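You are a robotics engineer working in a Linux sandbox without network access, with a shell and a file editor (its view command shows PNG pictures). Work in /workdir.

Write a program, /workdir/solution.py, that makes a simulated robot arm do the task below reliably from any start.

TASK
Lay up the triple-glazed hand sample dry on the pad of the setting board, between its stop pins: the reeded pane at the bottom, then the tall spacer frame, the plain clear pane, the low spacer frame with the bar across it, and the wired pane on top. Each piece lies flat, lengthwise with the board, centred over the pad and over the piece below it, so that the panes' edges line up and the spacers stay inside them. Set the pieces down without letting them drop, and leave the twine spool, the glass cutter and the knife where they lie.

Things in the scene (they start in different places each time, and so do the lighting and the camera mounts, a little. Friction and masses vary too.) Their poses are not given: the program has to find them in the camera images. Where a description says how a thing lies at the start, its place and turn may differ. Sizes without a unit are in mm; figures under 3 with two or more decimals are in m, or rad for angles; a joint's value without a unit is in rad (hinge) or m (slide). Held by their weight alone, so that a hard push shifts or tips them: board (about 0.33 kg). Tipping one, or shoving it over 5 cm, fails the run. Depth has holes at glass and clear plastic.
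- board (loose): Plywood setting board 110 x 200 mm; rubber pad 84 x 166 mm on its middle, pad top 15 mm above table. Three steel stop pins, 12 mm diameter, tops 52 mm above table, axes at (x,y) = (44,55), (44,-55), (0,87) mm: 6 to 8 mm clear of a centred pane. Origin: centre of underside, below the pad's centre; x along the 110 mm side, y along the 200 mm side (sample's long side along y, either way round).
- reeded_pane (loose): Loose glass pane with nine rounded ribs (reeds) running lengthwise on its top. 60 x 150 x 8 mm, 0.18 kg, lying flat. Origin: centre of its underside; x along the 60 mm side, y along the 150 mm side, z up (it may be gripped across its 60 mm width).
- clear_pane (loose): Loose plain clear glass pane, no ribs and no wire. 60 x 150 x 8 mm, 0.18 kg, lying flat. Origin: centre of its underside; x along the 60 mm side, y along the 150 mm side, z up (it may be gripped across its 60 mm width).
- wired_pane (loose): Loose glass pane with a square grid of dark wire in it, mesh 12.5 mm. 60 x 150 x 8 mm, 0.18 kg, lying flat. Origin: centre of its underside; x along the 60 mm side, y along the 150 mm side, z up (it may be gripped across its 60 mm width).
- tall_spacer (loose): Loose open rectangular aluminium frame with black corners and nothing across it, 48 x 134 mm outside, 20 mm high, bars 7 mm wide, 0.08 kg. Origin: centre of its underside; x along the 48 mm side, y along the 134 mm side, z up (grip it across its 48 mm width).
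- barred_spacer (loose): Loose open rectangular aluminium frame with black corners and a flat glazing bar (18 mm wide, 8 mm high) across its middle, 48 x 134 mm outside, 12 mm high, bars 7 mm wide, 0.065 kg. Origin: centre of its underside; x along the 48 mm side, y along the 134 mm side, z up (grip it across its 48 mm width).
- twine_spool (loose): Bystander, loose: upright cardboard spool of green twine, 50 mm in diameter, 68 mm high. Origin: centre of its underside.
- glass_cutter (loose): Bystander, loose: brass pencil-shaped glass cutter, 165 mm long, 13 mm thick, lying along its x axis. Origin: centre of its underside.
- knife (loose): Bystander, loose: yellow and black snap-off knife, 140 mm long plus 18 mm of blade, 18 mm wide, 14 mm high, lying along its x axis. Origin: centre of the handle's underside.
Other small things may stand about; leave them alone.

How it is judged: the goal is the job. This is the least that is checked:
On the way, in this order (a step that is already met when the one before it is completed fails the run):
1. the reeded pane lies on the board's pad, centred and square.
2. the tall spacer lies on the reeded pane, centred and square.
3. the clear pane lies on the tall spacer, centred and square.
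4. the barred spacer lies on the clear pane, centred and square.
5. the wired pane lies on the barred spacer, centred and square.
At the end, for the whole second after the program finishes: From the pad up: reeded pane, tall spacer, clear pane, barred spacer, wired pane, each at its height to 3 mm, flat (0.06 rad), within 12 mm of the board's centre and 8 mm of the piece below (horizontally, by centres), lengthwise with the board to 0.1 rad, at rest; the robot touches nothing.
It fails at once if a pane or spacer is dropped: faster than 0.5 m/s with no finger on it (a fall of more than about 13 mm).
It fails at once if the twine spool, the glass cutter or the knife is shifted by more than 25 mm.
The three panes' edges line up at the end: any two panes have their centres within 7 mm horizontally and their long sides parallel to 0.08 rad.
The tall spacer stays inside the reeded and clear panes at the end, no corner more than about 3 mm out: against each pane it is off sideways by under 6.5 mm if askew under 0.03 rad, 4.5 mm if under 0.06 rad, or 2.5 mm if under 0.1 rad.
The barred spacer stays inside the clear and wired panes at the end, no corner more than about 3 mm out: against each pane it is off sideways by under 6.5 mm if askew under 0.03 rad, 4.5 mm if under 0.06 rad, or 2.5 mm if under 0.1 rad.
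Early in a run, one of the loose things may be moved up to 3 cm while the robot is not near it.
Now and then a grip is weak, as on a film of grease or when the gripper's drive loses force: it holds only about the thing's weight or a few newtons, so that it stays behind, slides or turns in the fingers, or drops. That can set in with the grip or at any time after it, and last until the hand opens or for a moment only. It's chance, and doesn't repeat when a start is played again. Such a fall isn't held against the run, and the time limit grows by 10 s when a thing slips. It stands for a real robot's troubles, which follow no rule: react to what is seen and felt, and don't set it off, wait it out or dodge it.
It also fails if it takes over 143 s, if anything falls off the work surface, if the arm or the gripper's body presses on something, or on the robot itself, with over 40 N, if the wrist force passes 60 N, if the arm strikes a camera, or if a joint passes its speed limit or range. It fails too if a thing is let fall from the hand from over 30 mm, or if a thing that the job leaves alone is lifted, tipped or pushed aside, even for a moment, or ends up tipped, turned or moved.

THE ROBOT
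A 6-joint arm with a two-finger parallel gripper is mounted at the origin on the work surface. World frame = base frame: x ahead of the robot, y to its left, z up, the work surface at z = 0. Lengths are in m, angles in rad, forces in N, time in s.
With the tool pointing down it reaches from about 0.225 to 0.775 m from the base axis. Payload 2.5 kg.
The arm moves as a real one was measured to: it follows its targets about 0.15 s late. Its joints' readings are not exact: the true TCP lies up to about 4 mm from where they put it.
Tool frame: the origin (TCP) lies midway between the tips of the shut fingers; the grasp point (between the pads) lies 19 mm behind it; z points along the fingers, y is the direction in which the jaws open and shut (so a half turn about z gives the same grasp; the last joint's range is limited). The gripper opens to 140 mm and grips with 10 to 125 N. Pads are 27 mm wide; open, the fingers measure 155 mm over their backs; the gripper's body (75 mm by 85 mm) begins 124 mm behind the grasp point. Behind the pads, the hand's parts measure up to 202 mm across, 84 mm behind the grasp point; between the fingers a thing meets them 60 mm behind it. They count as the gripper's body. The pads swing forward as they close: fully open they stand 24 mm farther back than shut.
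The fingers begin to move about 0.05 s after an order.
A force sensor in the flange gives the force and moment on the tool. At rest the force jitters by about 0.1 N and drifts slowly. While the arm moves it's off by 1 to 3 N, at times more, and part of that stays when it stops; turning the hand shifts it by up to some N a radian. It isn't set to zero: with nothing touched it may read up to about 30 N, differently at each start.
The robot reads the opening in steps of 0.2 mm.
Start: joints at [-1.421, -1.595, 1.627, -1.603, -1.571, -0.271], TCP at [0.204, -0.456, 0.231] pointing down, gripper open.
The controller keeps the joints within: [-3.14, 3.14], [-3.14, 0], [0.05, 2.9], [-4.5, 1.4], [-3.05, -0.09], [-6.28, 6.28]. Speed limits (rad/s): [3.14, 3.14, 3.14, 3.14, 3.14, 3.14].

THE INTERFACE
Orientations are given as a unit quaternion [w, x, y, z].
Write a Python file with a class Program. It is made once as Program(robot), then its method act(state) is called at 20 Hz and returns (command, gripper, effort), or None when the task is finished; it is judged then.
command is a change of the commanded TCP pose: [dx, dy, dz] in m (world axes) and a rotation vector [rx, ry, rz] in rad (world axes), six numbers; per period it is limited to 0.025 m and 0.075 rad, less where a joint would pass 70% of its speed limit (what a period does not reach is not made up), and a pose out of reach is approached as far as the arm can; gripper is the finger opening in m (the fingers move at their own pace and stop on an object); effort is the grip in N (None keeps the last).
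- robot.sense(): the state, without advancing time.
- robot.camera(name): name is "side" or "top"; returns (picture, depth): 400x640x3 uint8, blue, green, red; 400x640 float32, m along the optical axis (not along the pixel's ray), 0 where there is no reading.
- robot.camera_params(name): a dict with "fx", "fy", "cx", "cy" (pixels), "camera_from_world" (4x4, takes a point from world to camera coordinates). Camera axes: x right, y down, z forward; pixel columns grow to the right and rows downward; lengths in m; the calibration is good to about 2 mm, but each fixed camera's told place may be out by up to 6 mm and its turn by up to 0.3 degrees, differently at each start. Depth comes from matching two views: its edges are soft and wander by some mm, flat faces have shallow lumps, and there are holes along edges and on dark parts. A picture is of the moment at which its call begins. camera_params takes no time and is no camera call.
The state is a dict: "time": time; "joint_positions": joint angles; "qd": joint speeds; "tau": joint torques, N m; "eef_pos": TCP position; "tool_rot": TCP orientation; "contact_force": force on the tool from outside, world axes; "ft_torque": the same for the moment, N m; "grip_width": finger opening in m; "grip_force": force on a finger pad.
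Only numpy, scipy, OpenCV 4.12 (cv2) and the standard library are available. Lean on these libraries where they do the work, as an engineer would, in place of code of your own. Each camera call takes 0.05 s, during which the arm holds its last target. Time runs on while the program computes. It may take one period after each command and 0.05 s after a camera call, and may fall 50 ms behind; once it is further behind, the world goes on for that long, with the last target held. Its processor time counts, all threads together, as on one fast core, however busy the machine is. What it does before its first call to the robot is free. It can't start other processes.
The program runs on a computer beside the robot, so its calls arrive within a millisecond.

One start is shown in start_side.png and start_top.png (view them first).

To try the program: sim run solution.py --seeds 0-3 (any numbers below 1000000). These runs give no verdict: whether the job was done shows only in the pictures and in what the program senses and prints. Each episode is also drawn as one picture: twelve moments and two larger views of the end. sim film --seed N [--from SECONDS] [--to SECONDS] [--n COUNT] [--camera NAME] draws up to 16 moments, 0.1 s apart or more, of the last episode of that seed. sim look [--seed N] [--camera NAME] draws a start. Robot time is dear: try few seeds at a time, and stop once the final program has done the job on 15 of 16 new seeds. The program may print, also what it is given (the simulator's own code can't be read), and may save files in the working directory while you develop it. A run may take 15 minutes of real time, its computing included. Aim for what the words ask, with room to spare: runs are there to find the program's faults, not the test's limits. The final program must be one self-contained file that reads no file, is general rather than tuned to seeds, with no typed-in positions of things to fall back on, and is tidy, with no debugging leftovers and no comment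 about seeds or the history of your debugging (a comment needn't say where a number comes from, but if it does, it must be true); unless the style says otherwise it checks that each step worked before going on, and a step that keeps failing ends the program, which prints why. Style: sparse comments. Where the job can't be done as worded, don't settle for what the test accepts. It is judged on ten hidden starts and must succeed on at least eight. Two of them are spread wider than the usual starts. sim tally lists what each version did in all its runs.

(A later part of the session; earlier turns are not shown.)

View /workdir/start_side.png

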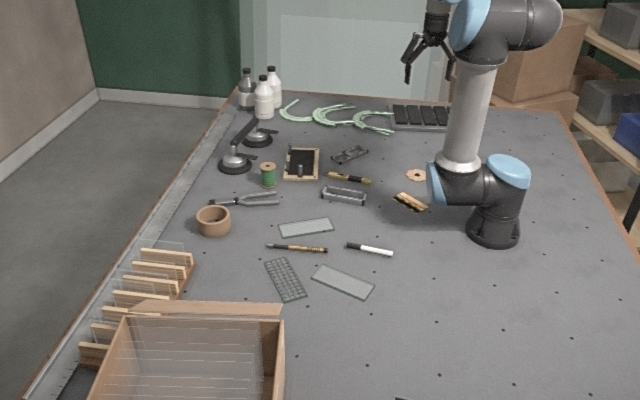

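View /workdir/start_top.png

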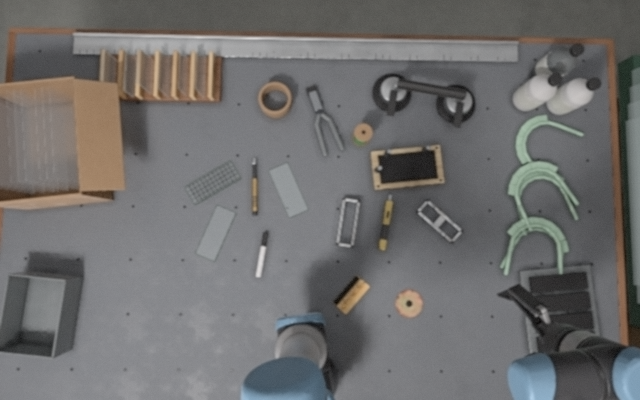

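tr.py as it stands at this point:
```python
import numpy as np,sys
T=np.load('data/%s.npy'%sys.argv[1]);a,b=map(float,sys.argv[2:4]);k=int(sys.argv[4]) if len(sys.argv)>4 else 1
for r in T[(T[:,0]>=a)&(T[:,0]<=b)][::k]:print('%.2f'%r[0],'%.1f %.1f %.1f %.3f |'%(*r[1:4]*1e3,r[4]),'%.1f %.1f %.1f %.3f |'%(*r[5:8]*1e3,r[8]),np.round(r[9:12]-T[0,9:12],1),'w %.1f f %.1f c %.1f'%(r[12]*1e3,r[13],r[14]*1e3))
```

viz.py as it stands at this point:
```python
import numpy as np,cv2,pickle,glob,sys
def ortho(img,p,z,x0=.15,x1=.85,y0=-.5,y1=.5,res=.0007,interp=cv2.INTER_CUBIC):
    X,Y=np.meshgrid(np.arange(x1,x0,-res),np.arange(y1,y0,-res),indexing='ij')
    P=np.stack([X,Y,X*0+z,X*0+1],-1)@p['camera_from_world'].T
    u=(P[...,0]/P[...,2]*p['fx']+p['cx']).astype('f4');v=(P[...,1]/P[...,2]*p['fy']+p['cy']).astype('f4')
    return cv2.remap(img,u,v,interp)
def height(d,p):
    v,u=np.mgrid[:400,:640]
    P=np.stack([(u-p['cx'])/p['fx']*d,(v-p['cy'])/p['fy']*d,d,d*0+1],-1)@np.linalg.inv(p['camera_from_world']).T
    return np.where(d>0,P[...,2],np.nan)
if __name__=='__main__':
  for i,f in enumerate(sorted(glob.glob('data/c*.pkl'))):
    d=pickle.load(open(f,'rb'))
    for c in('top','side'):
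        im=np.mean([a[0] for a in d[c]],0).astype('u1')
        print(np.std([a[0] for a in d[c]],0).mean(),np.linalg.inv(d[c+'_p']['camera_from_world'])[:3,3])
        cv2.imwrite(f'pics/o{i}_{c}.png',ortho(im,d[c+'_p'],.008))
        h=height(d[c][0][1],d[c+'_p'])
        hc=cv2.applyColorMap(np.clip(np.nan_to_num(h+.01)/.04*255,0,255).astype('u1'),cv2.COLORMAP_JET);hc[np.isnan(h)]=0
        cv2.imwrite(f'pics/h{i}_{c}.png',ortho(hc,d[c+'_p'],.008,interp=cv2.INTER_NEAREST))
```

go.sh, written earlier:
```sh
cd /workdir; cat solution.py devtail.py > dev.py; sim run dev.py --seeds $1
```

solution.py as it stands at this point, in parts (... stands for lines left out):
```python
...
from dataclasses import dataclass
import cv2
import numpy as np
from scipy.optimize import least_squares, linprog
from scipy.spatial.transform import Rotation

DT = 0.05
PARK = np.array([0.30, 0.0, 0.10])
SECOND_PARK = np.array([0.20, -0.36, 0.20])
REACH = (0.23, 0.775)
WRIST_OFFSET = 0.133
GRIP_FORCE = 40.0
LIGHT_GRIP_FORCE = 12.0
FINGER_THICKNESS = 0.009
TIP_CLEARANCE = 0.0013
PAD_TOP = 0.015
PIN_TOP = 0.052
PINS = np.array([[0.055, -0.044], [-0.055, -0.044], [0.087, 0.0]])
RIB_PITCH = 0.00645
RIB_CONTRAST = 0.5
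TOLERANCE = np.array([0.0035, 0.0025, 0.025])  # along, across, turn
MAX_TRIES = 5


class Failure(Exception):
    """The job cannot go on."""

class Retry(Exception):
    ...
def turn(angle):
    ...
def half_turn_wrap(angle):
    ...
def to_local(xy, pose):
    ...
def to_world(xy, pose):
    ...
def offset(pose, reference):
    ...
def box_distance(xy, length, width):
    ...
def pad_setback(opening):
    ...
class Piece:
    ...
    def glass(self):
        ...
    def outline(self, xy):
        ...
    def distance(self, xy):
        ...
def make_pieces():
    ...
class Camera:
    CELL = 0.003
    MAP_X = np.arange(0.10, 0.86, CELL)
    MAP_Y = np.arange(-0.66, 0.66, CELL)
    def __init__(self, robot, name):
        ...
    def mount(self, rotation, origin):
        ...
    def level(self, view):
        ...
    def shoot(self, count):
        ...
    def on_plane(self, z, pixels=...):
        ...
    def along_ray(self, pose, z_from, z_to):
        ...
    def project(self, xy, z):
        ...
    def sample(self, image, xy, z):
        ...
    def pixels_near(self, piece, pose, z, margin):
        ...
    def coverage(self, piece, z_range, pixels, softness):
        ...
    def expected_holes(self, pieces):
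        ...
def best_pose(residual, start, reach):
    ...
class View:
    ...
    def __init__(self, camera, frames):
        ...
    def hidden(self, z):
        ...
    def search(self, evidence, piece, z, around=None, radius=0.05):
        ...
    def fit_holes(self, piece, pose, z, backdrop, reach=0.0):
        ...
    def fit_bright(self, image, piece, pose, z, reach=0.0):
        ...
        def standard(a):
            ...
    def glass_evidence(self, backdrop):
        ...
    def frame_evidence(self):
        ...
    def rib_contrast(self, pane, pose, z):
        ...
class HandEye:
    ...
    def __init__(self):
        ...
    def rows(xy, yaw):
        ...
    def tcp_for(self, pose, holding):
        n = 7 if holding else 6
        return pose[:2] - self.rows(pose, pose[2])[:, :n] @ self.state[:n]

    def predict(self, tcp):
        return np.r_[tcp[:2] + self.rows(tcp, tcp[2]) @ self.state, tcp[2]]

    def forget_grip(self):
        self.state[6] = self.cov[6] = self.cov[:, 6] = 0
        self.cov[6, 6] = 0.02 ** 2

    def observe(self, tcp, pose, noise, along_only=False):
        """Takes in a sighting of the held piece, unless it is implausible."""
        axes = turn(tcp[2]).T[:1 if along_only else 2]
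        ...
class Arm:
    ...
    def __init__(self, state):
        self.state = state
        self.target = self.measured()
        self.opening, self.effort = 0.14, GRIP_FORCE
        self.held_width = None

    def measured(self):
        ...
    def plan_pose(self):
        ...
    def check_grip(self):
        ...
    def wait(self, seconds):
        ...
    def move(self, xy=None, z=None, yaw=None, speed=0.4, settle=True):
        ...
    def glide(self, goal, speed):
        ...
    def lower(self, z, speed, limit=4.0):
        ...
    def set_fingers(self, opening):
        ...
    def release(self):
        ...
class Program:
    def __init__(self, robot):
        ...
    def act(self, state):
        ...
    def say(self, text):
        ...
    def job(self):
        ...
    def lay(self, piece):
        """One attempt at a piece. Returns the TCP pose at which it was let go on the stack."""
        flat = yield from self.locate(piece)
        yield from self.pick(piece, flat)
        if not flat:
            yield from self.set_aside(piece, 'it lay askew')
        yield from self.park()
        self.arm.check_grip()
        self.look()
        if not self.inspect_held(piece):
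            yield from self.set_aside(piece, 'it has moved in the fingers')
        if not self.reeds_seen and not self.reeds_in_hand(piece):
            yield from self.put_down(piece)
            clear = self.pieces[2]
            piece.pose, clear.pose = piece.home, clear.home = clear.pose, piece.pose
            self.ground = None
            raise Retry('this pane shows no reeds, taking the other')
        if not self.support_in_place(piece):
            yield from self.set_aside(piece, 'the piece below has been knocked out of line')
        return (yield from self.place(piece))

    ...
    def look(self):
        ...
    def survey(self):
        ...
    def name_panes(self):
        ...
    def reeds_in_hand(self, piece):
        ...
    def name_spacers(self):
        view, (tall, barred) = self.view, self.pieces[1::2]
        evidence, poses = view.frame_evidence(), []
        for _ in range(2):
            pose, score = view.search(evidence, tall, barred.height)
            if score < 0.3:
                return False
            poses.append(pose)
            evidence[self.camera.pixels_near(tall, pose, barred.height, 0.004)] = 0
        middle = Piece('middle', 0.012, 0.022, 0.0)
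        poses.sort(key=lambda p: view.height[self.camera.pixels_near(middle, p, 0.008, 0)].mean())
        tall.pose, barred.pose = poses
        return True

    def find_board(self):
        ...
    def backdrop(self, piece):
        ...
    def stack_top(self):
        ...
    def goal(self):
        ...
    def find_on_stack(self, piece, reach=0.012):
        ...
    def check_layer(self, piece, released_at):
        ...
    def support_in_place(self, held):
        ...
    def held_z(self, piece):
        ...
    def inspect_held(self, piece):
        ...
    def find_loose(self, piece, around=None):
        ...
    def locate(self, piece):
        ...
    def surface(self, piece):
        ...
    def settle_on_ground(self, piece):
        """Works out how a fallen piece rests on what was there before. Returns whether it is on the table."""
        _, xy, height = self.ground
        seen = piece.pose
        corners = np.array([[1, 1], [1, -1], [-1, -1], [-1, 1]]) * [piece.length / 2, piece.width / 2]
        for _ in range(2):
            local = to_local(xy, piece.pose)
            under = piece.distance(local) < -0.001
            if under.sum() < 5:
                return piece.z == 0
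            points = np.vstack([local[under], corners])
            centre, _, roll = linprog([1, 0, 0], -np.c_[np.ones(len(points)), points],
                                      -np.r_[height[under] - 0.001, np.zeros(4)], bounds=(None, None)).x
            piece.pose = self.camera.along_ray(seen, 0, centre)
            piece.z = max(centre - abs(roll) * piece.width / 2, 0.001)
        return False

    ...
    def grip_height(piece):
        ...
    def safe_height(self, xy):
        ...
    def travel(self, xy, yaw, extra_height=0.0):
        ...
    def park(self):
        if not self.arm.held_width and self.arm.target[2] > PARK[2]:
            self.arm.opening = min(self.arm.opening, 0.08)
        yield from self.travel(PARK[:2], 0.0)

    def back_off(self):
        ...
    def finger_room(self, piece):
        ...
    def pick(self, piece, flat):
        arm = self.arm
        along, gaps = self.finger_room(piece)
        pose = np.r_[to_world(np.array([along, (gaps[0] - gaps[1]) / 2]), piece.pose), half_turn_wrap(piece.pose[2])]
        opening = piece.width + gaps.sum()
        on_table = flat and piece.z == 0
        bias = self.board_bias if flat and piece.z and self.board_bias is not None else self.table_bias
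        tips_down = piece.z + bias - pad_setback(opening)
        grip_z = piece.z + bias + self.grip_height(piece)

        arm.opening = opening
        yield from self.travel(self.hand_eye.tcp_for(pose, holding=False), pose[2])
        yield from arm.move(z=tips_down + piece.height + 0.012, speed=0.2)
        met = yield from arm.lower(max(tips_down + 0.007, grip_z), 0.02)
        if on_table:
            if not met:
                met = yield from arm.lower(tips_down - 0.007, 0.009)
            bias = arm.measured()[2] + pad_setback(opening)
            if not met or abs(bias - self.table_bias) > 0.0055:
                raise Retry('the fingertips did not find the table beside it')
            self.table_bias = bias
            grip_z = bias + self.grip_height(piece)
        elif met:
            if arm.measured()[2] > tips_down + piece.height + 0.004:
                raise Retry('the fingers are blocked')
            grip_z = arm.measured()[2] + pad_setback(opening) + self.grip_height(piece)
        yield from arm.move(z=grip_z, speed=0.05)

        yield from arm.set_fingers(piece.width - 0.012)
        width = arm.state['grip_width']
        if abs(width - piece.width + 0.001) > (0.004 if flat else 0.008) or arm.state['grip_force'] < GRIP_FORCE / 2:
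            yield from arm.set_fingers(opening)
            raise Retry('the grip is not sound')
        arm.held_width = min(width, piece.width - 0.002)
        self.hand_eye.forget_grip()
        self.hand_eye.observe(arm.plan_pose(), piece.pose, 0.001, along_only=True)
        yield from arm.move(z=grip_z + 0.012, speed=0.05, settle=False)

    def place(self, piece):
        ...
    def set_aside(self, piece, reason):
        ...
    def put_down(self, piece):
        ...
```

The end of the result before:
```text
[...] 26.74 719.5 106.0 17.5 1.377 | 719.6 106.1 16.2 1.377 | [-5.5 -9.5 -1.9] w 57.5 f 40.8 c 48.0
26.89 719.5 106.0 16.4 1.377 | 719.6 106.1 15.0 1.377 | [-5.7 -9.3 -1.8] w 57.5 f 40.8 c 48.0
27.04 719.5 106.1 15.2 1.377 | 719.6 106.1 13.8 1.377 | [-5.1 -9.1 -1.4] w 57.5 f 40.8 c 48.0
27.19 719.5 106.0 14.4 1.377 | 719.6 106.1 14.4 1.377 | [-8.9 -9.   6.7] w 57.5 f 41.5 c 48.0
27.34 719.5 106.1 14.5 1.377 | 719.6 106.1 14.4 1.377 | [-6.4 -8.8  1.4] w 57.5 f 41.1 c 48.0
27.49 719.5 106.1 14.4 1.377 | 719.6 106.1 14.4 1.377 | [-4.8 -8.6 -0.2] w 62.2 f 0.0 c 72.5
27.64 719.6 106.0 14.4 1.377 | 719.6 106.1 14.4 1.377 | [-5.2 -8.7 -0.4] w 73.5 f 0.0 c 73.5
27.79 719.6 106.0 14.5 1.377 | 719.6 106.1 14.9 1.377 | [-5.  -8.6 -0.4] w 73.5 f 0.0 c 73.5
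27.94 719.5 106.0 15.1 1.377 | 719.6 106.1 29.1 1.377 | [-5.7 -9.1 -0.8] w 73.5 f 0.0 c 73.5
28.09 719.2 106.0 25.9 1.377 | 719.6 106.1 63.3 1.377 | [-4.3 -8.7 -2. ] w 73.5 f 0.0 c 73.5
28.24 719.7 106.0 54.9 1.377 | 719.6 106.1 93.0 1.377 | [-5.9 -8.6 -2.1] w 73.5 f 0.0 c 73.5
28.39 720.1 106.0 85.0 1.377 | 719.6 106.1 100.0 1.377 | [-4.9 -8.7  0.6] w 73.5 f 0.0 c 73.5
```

```bash
cd /workdir; python3 - <<'E'
s=open('solution.py').read()
def rep(a,b):
    global s
    assert s.count(a)==1,a
    s=s.replace(a,b)
rep("SECOND_PARK =","PARK_YAW = 0.2  # keeps a held piece's edges off the pixel grid\nSECOND_PARK =")
rep("0.0025, 0.025]","0.0025, 0.035]")
rep("""        if not self.arm.held_width and self.arm.target[2] > PARK[2]:
            self.arm.opening = min(self.arm.opening, 0.08)
        yield from self.travel(PARK[:2], 0.0)
""","""        yield from self.travel(PARK[:2], PARK_YAW)
""")
rep("self.opening, self.effort = 0.14, GRIP_FORCE","self.opening, self.effort = 0.08, GRIP_FORCE")
rep("""        yield from arm.set_fingers(piece.width - 0.012)
        width = arm.state['grip_width']
        if abs(width - piece.width + 0.001) > (0.004 if flat else 0.008) or arm.state['grip_force'] < GRIP_FORCE / 2:
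            yield from arm.set_fingers(opening)
            raise Retry('the grip is not sound')
""","""        for _ in range(2):
            yield from arm.set_fingers(piece.width - 0.012)
            width = arm.state['grip_width']
            fits = abs(width - piece.width + 0.001) < (0.004 if flat else 0.008)
            if fits and arm.state['grip_force'] > GRIP_FORCE / 2:
                break
            yield from arm.set_fingers(opening)
        else:
            raise Retry('the grip is not sound')
""")
rep("""        return (yield from self.place(piece))
""","""        if self.hand_eye.doubt(self.goal()) > 0.0025:
            # A sighting at another turn tells the camera's offset from the grip's.
            yield from self.arm.move(yaw=np.copysign(1.35, self.goal()[2]))
            self.look()
            self.inspect_held(piece)
        return (yield from self.place(piece))
""")
rep("""    def forget_grip(self):
""","""    def doubt(self, pose):
        rows = self.rows(pose, pose[2])
        return np.sqrt(np.trace(rows @ self.cov @ rows.T))

    def forget_grip(self):
""")
open('solution.py','w').write(s)
E
rm data/017017_* data/exp.pkl; bash go.sh 1-3; grep -h "OBS\|RIB\|==\|ROOM" data/{004049,027063,006070}.log
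```

```text
seed 1: ran (114.24 s, 1.49 s of it while the program computed)
  peaks (forces smoothed over 0.04 s; joint_speed as a share of its limit): {'wrist_N': 17.73, 'joint_speed': 0.43}
  printed:
      22.1 s  reeded pane in place: +0.6 mm along, -1.1 mm across, -0.017 rad
      44.5 s  tall spacer: it did not seat at its height (+5 mm); set down for a new grip
      64.7 s  tall spacer in place: +1.4 mm along, -0.3 mm across, -0.017 rad
      81.3 s  clear pane in place: -0.7 mm along, -0.2 mm across, -0.001 rad
      96.5 s  barred spacer in place: +0.3 mm along, -0.0 mm across, +0.005 rad
     112.8 s  wired pane in place: -0.4 mm along, +0.4 mm across, -0.016 rad
     112.8 s  the sample is laid up
    key 004049 bias 0.00035333255719446725 0.0007885750602023098
seed 2: stopped at 143.01 s: out of time (143.01 s, 1.74 s of it while the program computed)
  peaks (forces smoothed over 0.04 s; joint_speed as a share of its limit): {'wrist_N': 17.53, 'joint_speed': 0.52}
  printed:
      22.4 s  reeded pane in place: -0.1 mm along, +0.9 mm across, -0.018 rad
      39.0 s  tall spacer: it has moved in the fingers; set down for a new grip
      58.2 s  tall spacer: it has moved in the fingers; set down for a new grip
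      77.1 s  tall spacer: it has moved in the fingers; set down for a new grip
      97.2 s  tall spacer in place: +1.0 mm along, +0.1 mm across, -0.019 rad
     112.9 s  clear pane in place: -0.1 mm along, -0.1 mm across, -0.010 rad
     127.3 s  barred spacer: it has moved in the fingers; set down for a new grip
    key 027063 bias 0.00021201570727983482 0.0010241026758460049
seed 3: ran (103.46 s, 1.31 s of it while the program computed)
  peaks (forces smoothed over 0.04 s; joint_speed as a share of its limit): {'wrist_N': 18.91, 'joint_speed': 0.49}
  printed:
      21.8 s  reeded pane in place: -1.7 mm along, +0.3 mm across, -0.000 rad
      37.3 s  tall spacer: it has moved in the fingers; set down for a new grip
      56.4 s  tall spacer in place: -0.4 mm along, +0.1 mm across, +0.006 rad
      72.9 s  clear pane in place: -0.3 mm along, +0.2 mm across, -0.001 rad
      87.5 s  barred spacer in place: +0.2 mm along, -0.1 mm across, +0.006 rad
     102.0 s  wired pane in place: +0.1 mm along, -0.3 mm across, +0.000 rad
     102.0 s  the sample is laid up
    key 006070 bias 0.0003283488660215401 0.0008490003104359416
seed 1 drawn, picture: /workdir/pics/film_9_1.png
seed 2 drawn, picture: /workdir/pics/film_9_2.png
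seed 3 drawn, picture: /workdir/pics/film_9_3.png
3 run
   0.0 RIB 1.1622429099418885
   0.0 RIB 0.0
   3.3 ROOM (0, array([0.013, 0.013])) bias 0.0 None
   8.5 OBS (-0.4 0.2 -0.000) True state [-0.  -0.   0.  -0.   0.  -0.  -0.3]
  10.8 OBS (-0.5 4.2 -0.017) True state [-0.4  3.9 -0.4  0.  -0.9 -0.2 -1.6]
  10.8 RIB 1.5897867108230876
  13.0 OBS (2.6 -2.5 -0.019) True state [-2.8  3.3 -0.4 -0.1 -0.8 -0.2  0.9]
  13.0 RIB 1.6568006951591865
  22.1 OBS (0.9 -1.0 -0.018) True state [-3.   2.8 -0.8  2.  -3.2  0.3  1. ]
  22.1 == reeded pane in place: +0.6 mm along, -1.1 mm across, -0.017 rad
  22.1 ROOM (0, array([0.013, 0.013])) bias 0.0002859212335518998 0.0007885750602023098
  28.6 OBS (-0.2 -0.1 -0.000) True state [-3.   2.8 -0.8  2.  -3.2  0.3 -0.2]
  31.3 OBS (0.3 -2.4 0.209) True state [-2.9  2.6 -1.1  2.1 -2.8  0.3 -0.3]
  44.5 == tall spacer: it did not seat at its height (+5 mm); set down for a new grip
  47.0 ROOM (0, array([0.013, 0.013])) bias 0.00021489294989995855 0.0007885750602023098
  53.3 OBS (-0.2 -0.1 -0.000) True state [-2.9  2.6 -1.1  2.1 -2.8  0.3 -0.2]
  56.0 OBS (0.8 -3.6 0.216) True state [-2.8  2.3 -1.7  2.  -2.2  0.3 -0. ]
  64.7 OBS (1.4 -0.3 -0.018) True state [-3.1  2.2 -2.1  1.2 -2.2  0.9  0.9]
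  64.7 == tall spacer in place: +1.4 mm along, -0.3 mm across, -0.017 rad
  64.7 ROOM (0, array([0.013, 0.013])) bias 0.00023265203718597985 0.0007885750602023098
  70.6 OBS (-0.3 0.2 -0.000) True state [-3.1  2.2 -2.1  1.2 -2.2  0.9 -0.3]
  73.5 OBS (0.4 1.0 -0.001) True state [-3.2  2.3 -2.   1.  -2.9  0.3  0.1]
  73.5 RIB 0.2321562829712564
  81.3 OBS (-0.8 -0.3 -0.001) True state [-3.3  2.5 -2.4  0.9 -2.3  0.5 -0.3]
  81.3 == clear pane in place: -0.7 mm along, -0.2 mm across, -0.001 rad
  81.3 ROOM (0, array([0.013, 0.013])) bias 0.0002706496452914136 0.0007885750602023098
  87.0 OBS (-0.1 0.3 0.000) True state [-3.3  2.5 -2.4  0.9 -2.3  0.5 -0.1]
  89.6 OBS (-0.7 -3.0 0.304) True state [-3.2  2.5 -2.7  0.9 -1.7  0.6 -0.3]
  96.5 OBS (0.2 -0.1 0.005) True state [-3.2  2.4 -2.6  1.  -1.8  0.7 -0.2]
  96.5 == barred spacer in place: +0.3 mm along, -0.0 mm across, +0.005 rad
  96.5 ROOM (0, array([0.013, 0.013])) bias 0.00021372692573257135 0.0007885750602023098
 103.3 OBS (-0.1 0.3 -0.000) True state [-3.2  2.4 -2.6  1.  -1.8  0.7 -0.1]
 106.1 OBS (0.0 1.7 -0.029) True state [-3.3  2.6 -2.3  0.8 -2.7  0.4  0. ]
 112.8 OBS (-0.5 0.3 -0.016) True state [-3.3  2.6 -2.3  0.7 -2.4  0.3 -0.2]
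 112.8 == wired pane in place: -0.4 mm along, +0.4 mm across, -0.016 rad
 112.8 == the sample is laid up
   0.0 RIB 2.5316909154995826
   0.0 RIB 0.041844265963195404
   3.0 ROOM (0, array([0.013, 0.013])) bias 0.0 None
   9.0 OBS (-0.3 0.0 -0.000) True state [-0.  -0.  -0.  -0.   0.  -0.  -0.3]
  11.9 OBS (0.0 1.0 -0.012) True state [-0.   0.9 -0.1 -0.4 -0.  -0.2 -0.6]
  11.9 RIB 1.6932295232060333
  13.8 OBS (-1.0 -2.0 -0.017) True state [ 2.   1.4 -0.3 -0.3 -0.1 -0.2 -2.5]
  13.8 RIB 2.2201910890529986
  22.4 OBS (-0.3 0.8 -0.018) True state [ 1.6  1.  -0.9  1.6 -1.6 -0.2 -2.4]
  22.4 == reeded pane in place: -0.1 mm along, +0.9 mm across, -0.018 rad
  22.4 ROOM (0.016, array([0.013, 0.013])) bias 0.00035660829828775865 0.0010241026758460049
  28.9 OBS (-16.1 0.3 0.000) True state [  1.6   0.9  -0.9   1.6  -1.7  -0.2 -16. ]
  31.9 OBS (1.2 -14.1 0.334) False state [  1.6   0.9  -0.9   1.6  -1.7  -0.2 -16. ]
  39.0 == tall spacer: it has moved in the fingers; set down for a new grip
  41.6 ROOM (0.016, array([0.013, 0.013])) bias 0.0003636405733457547 0.0010241026758460049
  48.1 OBS (-16.1 0.3 0.000) True state [  1.6   0.9  -1.    1.7  -1.8  -0.2 -16. ]
  51.1 OBS (1.2 -14.0 0.339) False state [  1.6   0.9  -1.    1.7  -1.8  -0.2 -16. ]
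  58.2 == tall spacer: it has moved in the fingers; set down for a new grip
  60.8 ROOM (0, array([0.013, 0.003])) bias 0.0003578372368843209 0.0010241026758460049
  67.1 OBS (-0.1 -4.8 0.000) True state [ 1.6  0.9 -1.   1.7 -1.8 -0.2 -0.1]
  70.0 OBS (-0.2 -6.5 0.152) False state [ 1.6  0.9 -1.   1.7 -1.8 -0.2 -0.1]
  77.1 == tall spacer: it has moved in the fingers; set down for a new grip
  79.7 ROOM (0, array([0.013, 0.003])) bias 0.00028436508157979323 0.0010241026758460049
  86.0 OBS (-0.1 -4.7 0.000) True state [ 1.6  0.9 -1.   1.7 -1.8 -0.2 -0.1]
  88.9 OBS (0.1 0.3 -0.001) True state [ 1.6  1.  -1.   1.7 -1.8 -0.2 -0.1]
  97.2 OBS (1.2 0.2 -0.019) True state [ 1.6  1.1 -1.4  2.4 -2.  -0.7  0.5]
  97.2 == tall spacer in place: +1.0 mm along, +0.1 mm across, -0.019 rad
  97.2 ROOM (0, array([0.013, 0.013])) bias 0.0002722050201954228 0.0010241026758460049
 102.8 OBS (-0.3 0.1 0.000) True state [ 1.6  1.1 -1.4  2.4 -2.  -0.7 -0.3]
 105.5 OBS (0.1 -0.1 -0.011) True state [ 1.6  1.1 -1.5  2.4 -2.  -0.7 -0.2]
 105.5 RIB 0.4249732089469286
 112.9 OBS (0.0 0.0 -0.010) True state [ 1.6  1.1 -1.5  2.4 -2.  -0.8 -0.2]
 112.9 == clear pane in place: -0.1 mm along, -0.1 mm across, -0.010 rad
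 112.9 ROOM (0, array([0.013     , 0.01277474])) bias 0.0003293158185437347 0.0010241026758460049
 118.5 OBS (-0.3 0.0 0.000) True state [ 1.6  1.1 -1.5  2.4 -2.  -0.8 -0.3]
 120.8 OBS (-0.5 -7.9 0.185) False state [ 1.6  1.1 -1.5  2.4 -2.  -0.8 -0.3]
 127.3 == barred spacer: it has moved in the fingers; set down for a new grip
 129.2 ROOM (0, array([0.013     , 0.01285081])) bias 0.00023976134583761789 0.0010241026758460049
 134.7 OBS (-0.3 0.1 -0.000) True state [ 1.6  1.1 -1.5  2.4 -2.  -0.7 -0.3]
 137.0 OBS (-0.2 -7.0 0.165) False state [ 1.6  1.1 -1.5  2.4 -2.  -0.7 -0.3]
   0.0 RIB 0.0
   0.0 RIB 0.7996182156732522
   3.1 ROOM (0, array([0.013, 0.013])) bias 0.0 None
   8.7 OBS (-0.4 -0.1 -0.000) True state [-0.   0.   0.   0.  -0.  -0.  -0.4]
  11.2 OBS (1.2 1.0 0.001) True state [ 0.4  1.1 -0.1  0.1 -0.1 -0.   0.2]
  11.2 RIB 0.0
  13.2 OBS (0.2 -0.2 -0.002) True state [ 0.5  1.1 -0.1  0.1 -0.1 -0.   0.2]
  13.2 RIB 2.1846657110617604
  21.8 OBS (-1.8 0.1 -0.000) True state [ 0.3  0.3 -1.2  2.2 -4.3 -0.7 -0.1]
  21.8 == reeded pane in place: -1.7 mm along, +0.3 mm across, -0.000 rad
  21.8 ROOM (0, array([0.013, 0.013])) bias 0.00028754181430839555 0.0008490003104359416
  28.0 OBS (-0.3 0.1 0.000) True state [ 0.3  0.3 -1.2  2.2 -4.3 -0.7 -0.3]
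  30.6 OBS (0.1 10.9 -0.277) False state [ 0.3  0.3 -1.2  2.2 -4.3 -0.7 -0.3]
  37.3 == tall spacer: it has moved in the fingers; set down for a new grip
  39.5 ROOM (0, array([0.013, 0.013])) bias 0.00021799703997636005 0.0008490003104359416
  45.7 OBS (-0.3 0.0 -0.000) True state [ 0.3  0.3 -1.2  2.2 -4.3 -0.7 -0.3]
  48.2 OBS (-0.8 -1.7 0.015) True state [ 0.3  0.1 -1.1  1.8 -3.8 -0.5 -0.6]
  56.4 OBS (-0.4 0.2 0.006) True state [ 0.2  0.  -1.3  1.5 -4.  -0.4 -0.8]
  56.4 == tall spacer in place: -0.4 mm along, +0.1 mm across, +0.006 rad
  56.4 ROOM (0, array([0.013, 0.013])) bias 0.00017040230976320472 0.0008490003104359416
  62.5 OBS (-0.2 -0.3 0.000) True state [ 0.2  0.  -1.3  1.5 -4.  -0.4 -0.2]
  65.7 OBS (-1.6 0.3 -0.007) True state [ 0.  -0.2 -1.   3.4 -4.9 -0.8 -1.2]
  65.7 RIB 2.1863809774862144
  72.9 OBS (-0.3 0.3 -0.001) True state [-0.1 -0.3 -1.3  3.6 -5.2 -0.9 -1.3]
  72.9 == clear pane in place: -0.3 mm along, +0.2 mm across, -0.001 rad
  72.9 ROOM (0, array([0.013, 0.013])) bias 0.0002765198692981693 0.0008490003104359416
  78.6 OBS (-0.2 0.2 -0.000) True state [-0.1 -0.3 -1.3  3.6 -5.2 -0.9 -0.2]
  81.1 OBS (-0.1 -0.7 -0.002) True state [-0.1 -0.3 -1.3  3.7 -5.1 -0.9 -0.3]
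  87.5 OBS (0.2 0.0 0.006) True state [-0.1 -0.3 -1.3  3.5 -5.  -1.  -0.1]
  87.5 == barred spacer in place: +0.2 mm along, -0.1 mm across, +0.006 rad
  87.5 ROOM (0, array([0.013, 0.013])) bias 0.0002609258467815012 0.0008490003104359416
  93.1 OBS (-0.3 0.1 -0.000) True state [-0.1 -0.3 -1.3  3.5 -5.  -1.  -0.3]
  95.9 OBS (0.9 -0.1 0.005) True state [-0.1 -0.2 -1.8  4.  -4.8 -1.1  0.3]
 102.0 OBS (0.1 -0.1 0.000) True state [-0.1 -0.2 -1.7  4.1 -4.7 -1.1  0.3]
 102.0 == wired pane in place: +0.1 mm along, -0.3 mm across, +0.000 rad
 102.0 == the sample is laid up
```

```bash
cd /workdir; grep -n "SHOT\|RIB\|bright.*z=0.09\|z=0.10" data/006070.log; grep -n "SHOT\|bright.*z=0.09" data/004049.log | grep -B1 bright;  python3 tr.py 004049 28 37.5 4
cat > crop.py <<'E'
import sys,pickle
from viz import *
T=[]
for n in sys.argv[1:]:
    p,st,f=pickle.load(open('data/%s.pkl'%n,'rb'))
    q=p['camera_from_world']@np.r_[st['eef_pos'],1];u,v=q[0]/q[2]*p['fx']+p['cx'],q[1]/q[2]*p['fy']+p['cy']
    im=np.mean([a[0] for a in f],0).astype('u1');h=height(np.max([a[1] for a in f],0),p)
    hc=cv2.applyColorMap(np.clip(np.nan_to_num(h+.01)/.25*255,0,255).astype('u1'),cv2.COLORMAP_JET);hc[np.isnan(h)]=255
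    T.append(np.vstack([cv2.resize(cv2.getRectSubPix(a,(91,91),(round(u),round(v))),None,fx=4,fy=4,interpolation=0) for a in(im,hc)]))
while len(T)%4:T.append(T[0]*0)
cv2.imwrite('pics/a.png',np.vstack([np.hstack(T[i:i+4]) for i in range(0,len(T),4)]))
E
```

```text
1:   0.0 SHOT 0 top
2:   0.0 SHOT 1 side
3:   0.0 SHOT 2 top
10:   0.0 SHOT 3 side
12:   0.0 RIB 0.0
14:   0.0 RIB 0.7996182156732522
19:   3.1 SHOT 4 top
34:  11.2 SHOT 5 top
36:  11.2   holes reeded pane z=0.101 (299.8 -0.1 0.198)->(300.8 1.1 0.199) 0.99
38:  11.2 SHOT 6 side
39:  11.2   holes reeded pane z=0.101 (300.8 1.1 0.198)->(297.9 10.0 0.197) 0.89
40:  11.2 RIB 0.0
41:  13.2 SHOT 7 top
43:  13.2   holes reeded pane z=0.101 (300.3 1.3 1.347)->(300.6 1.5 1.346) 0.98
45:  13.2 SHOT 8 side
46:  13.2   holes reeded pane z=0.101 (300.5 1.4 1.347)->(297.8 10.3 1.351) 0.97
47:  13.2 RIB 2.1846657110617604
48:  21.8 SHOT 9 top
64:  30.6 SHOT 10 top
66:  30.6   bright tall spacer z=0.099 (300.3 0.8 0.199)->(298.3 11.5 -0.078) 0.66
69:  39.5 SHOT 11 top
83:  48.2 SHOT 12 top
85:  48.2   bright tall spacer z=0.099 (300.4 0.8 0.199)->(300.0 -0.9 0.214) 0.60
88:  56.4 SHOT 13 top
102:  65.7 SHOT 14 top
104:  65.7   holes clear pane z=0.101 (300.5 1.1 0.199)->(298.9 1.1 0.191) 0.99
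106:  65.7 SHOT 15 side
107:  65.7   holes clear pane z=0.101 (299.2 0.9 0.199)->(296.1 8.5 0.172) 0.89
108:  65.7 RIB 2.1863809774862144
110:  72.9 SHOT 16 top
122:  81.1 SHOT 17 top
124:  81.1   bright barred spacer z=0.099 (300.1 0.9 0.201)->(300.1 0.3 0.199) 0.60
127:  87.5 SHOT 18 top
137:  95.9 SHOT 19 top
139:  95.9   holes wired pane z=0.101 (300.2 0.4 0.199)->(301.2 0.4 0.204) 0.76
142: 102.0 SHOT 20 top
64:  31.3 SHOT 10 top
66:  31.3   bright tall spacer z=0.099 (297.1 3.6 0.200)->(297.8 1.3 0.408) 0.41
--
84:  56.0 SHOT 12 top
86:  56.0   bright tall spacer z=0.099 (297.3 3.3 0.200)->(298.8 -0.1 0.416) 0.43
--
123:  89.6 SHOT 17 top
125:  89.6   bright barred spacer z=0.099 (297.1 2.8 0.200)->(297.0 -0.3 0.504) 0.43
28.00 500.4 337.3 0.7 0.016 | 500.4 337.3 1.0 0.017 | [ 1.7  4.6 -0.2] w 74.0 f 0.0 c 64.0
28.20 500.4 337.3 1.0 0.016 | 500.4 337.3 1.0 0.017 | [ 2.2  4.6 -0.5] w 54.3 f 0.0 c 44.0
28.40 500.6 337.4 1.3 0.017 | 500.4 337.3 1.0 0.017 | [2.2 4.4 2.8] w 46.2 f 40.8 c 36.0
28.60 500.7 337.4 1.3 0.017 | 500.4 337.3 2.0 0.017 | [2.3 4.2 3. ] w 46.2 f 40.8 c 36.0
28.80 500.3 337.3 3.0 0.017 | 500.4 337.3 10.4 0.017 | [ 2.1  4.2 -1.1] w 46.2 f 40.5 c 36.0
29.00 500.4 337.4 10.3 0.017 | 500.4 337.3 13.4 0.017 | [ 2.3  5.  -0. ] w 46.2 f 40.5 c 36.0
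29.20 500.2 337.3 15.1 0.017 | 500.4 337.3 38.3 0.017 | [ 1.7  4.1 -2.1] w 47.8 f 6.3 c 36.0
29.40 500.3 337.3 42.9 0.017 | 500.4 337.3 85.1 0.017 | [ 1.3  5.5 -2.8] w 45.5 f 47.8 c 36.0
29.60 500.9 337.6 84.5 0.017 | 500.4 337.3 100.0 0.017 | [2.1 4.5 0.5] w 45.5 f 47.8 c 36.0
29.80 500.5 337.2 98.8 0.017 | 494.7 327.7 100.0 0.022 | [ 1.7  4.4 -1.5] w 45.5 f 47.8 c 36.0
30.00 490.7 320.7 99.9 0.026 | 460.3 269.9 100.0 0.053 | [ 3.6  6.2 -1.1] w 45.5 f 47.8 c 36.0
30.20 458.1 264.2 100.6 0.056 | 420.3 202.4 100.0 0.090 | [ 1.4  5.7 -1.8] w 45.5 f 47.8 c 36.0
30.40 418.6 197.2 100.9 0.092 | 380.2 134.9 100.0 0.127 | [ 3.   5.3 -1.8] w 45.5 f 47.8 c 36.0
30.60 378.6 129.4 101.0 0.129 | 340.1 67.5 100.0 0.163 | [ 2.7  5.3 -0.4] w 45.5 f 47.8 c 36.0
30.80 338.7 61.9 100.9 0.166 | 305.7 9.7 100.0 0.195 | [1.1 3.4 0.8] w 45.5 f 47.8 c 36.0
31.00 308.0 11.8 100.4 0.192 | 300.0 -0.0 100.0 0.200 | [ 0.2  2.6 -0.7] w 45.5 f 47.8 c 36.0
31.20 300.7 0.9 100.1 0.199 | 300.0 -0.0 100.0 0.200 | [ 1.2  5.5 -0.5] w 45.5 f 47.8 c 36.0
31.55 300.1 -0.1 99.9 0.199 | 306.2 -5.8 100.0 0.160 | [ 0.9  4.7 -0.4] w 45.5 f 47.8 c 36.0
31.75 310.7 -9.8 100.2 0.131 | 343.2 -40.7 100.0 -0.076 | [-0.1  5.7 -1.1] w 45.5 f 47.8 c 36.0
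31.95 346.5 -43.2 100.6 -0.096 | 386.5 -81.3 100.0 -0.352 | [ 1.1  4.8 -0.9] w 45.5 f 47.8 c 36.0
32.15 389.1 -83.3 100.7 -0.368 | 429.7 -122.0 100.0 -0.627 | [ 1.7  2.7 -1.2] w 45.5 f 47.8 c 36.0
32.35 432.3 -124.1 100.7 -0.643 | 473.0 -162.7 100.0 -0.903 | [-0.2  2.2  0.4] w 45.5 f 47.8 c 36.0
32.55 475.6 -164.8 100.6 -0.919 | 516.2 -203.4 100.0 -1.179 | [ 0.8  1.4 -1.3] w 45.5 f 47.8 c 36.0
32.75 518.7 -205.5 100.5 -1.194 | 553.3 -238.2 100.0 -1.415 | [-0.3 -0.2  0.9] w 45.5 f 47.8 c 36.0
32.95 551.4 -236.5 100.0 -1.402 | 559.5 -244.0 100.0 -1.455 | [ 0.  -0.6  0.2] w 45.5 f 47.8 c 36.0
33.15 558.8 -243.4 99.8 -1.450 | 559.5 -244.0 100.0 -1.455 | [-1.1  0.1 -0.9] w 45.5 f 47.8 c 36.0
33.35 559.4 -244.0 99.6 -1.454 | 559.5 -244.0 93.6 -1.455 | [-1.2  0.1 -0.3] w 45.5 f 47.8 c 36.0
33.55 559.6 -244.1 91.3 -1.455 | 559.5 -244.0 73.5 -1.455 | [-1.   0.3 -0. ] w 45.5 f 47.8 c 36.0
33.75 559.4 -244.0 72.8 -1.455 | 559.5 -244.0 62.8 -1.455 | [-0.4  0.1 -1. ] w 45.5 f 47.8 c 36.0
33.95 559.3 -243.9 63.5 -1.455 | 559.5 -244.0 62.6 -1.455 | [-0.8 -0.5 -0.7] w 45.5 f 47.8 c 36.0
34.15 559.4 -244.0 62.0 -1.455 | 559.5 -244.0 59.8 -1.455 | [-0.4  0.  -0.6] w 45.5 f 47.8 c 36.0
34.35 559.4 -244.0 59.5 -1.455 | 559.5 -244.0 57.0 -1.455 | [-0.5 -1.  -0.1] w 45.5 f 47.8 c 36.0
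34.55 559.4 -244.0 56.8 -1.455 | 559.5 -244.0 54.2 -1.455 | [-0.9  0.2 -0. ] w 45.5 f 47.8 c 36.0
34.75 559.4 -244.0 53.9 -1.455 | 559.5 -244.0 51.4 -1.455 | [-0.9 -0.6 -1. ] w 45.5 f 47.8 c 36.0
34.95 559.4 -244.0 51.1 -1.455 | 559.5 -244.0 49.6 -1.455 | [-0.4 -0.7 -0.3] w 45.5 f 47.8 c 36.0
35.15 559.5 -244.0 48.5 -1.455 | 559.5 -244.0 43.6 -1.455 | [-0.7 -0.2  0.3] w 45.5 f 47.8 c 36.0
35.35 559.4 -244.0 43.1 -1.455 | 559.5 -244.0 37.6 -1.455 | [-1.1 -0.6 -0.8] w 45.5 f 47.8 c 36.0
35.55 559.4 -244.0 37.1 -1.455 | 559.5 -244.0 32.6 -1.455 | [-0.9  0.  -0.7] w 45.5 f 47.8 c 36.0
35.75 559.4 -244.0 33.0 -1.455 | 559.5 -244.0 31.8 -1.455 | [-1.  -0.1 -0. ] w 45.5 f 47.8 c 36.0
35.95 559.4 -244.0 31.6 -1.455 | 559.5 -244.0 30.2 -1.455 | [-1.  -0.1  0.4] w 45.5 f 47.8 c 36.0
36.15 559.4 -244.0 30.0 -1.455 | 559.5 -244.0 28.6 -1.455 | [-1.3 -0.1 -0.5] w 45.5 f 47.8 c 36.0
36.35 559.8 -244.3 29.1 -1.455 | 559.5 -244.0 29.2 -1.455 | [-1.7  0.9  9.4] w 45.5 f 48.7 c 36.0
36.55 559.7 -244.4 29.5 -1.455 | 559.5 -244.0 29.6 -1.455 | [-0.6 -0.5  2.5] w 45.5 f 48.1 c 36.0
36.75 559.3 -243.9 31.4 -1.455 | 559.5 -244.0 53.6 -1.455 | [-0.5 -0.  -2.1] w 45.5 f 47.8 c 36.0
36.95 559.4 -244.0 58.1 -1.455 | 559.5 -244.0 100.6 -1.455 | [-1.  -0.1 -1.1] w 45.5 f 47.8 c 36.0
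37.15 559.9 -244.3 101.5 -1.455 | 559.5 -244.0 124.6 -1.455 | [-0.2 -0.4 -0.7] w 45.5 f 47.8 c 36.0
37.35 559.7 -244.2 122.6 -1.455 | 559.1 -240.2 125.0 -1.445 | [-0.5  0.2 -0.7] w 45.5 f 47.9 c 36.0
```

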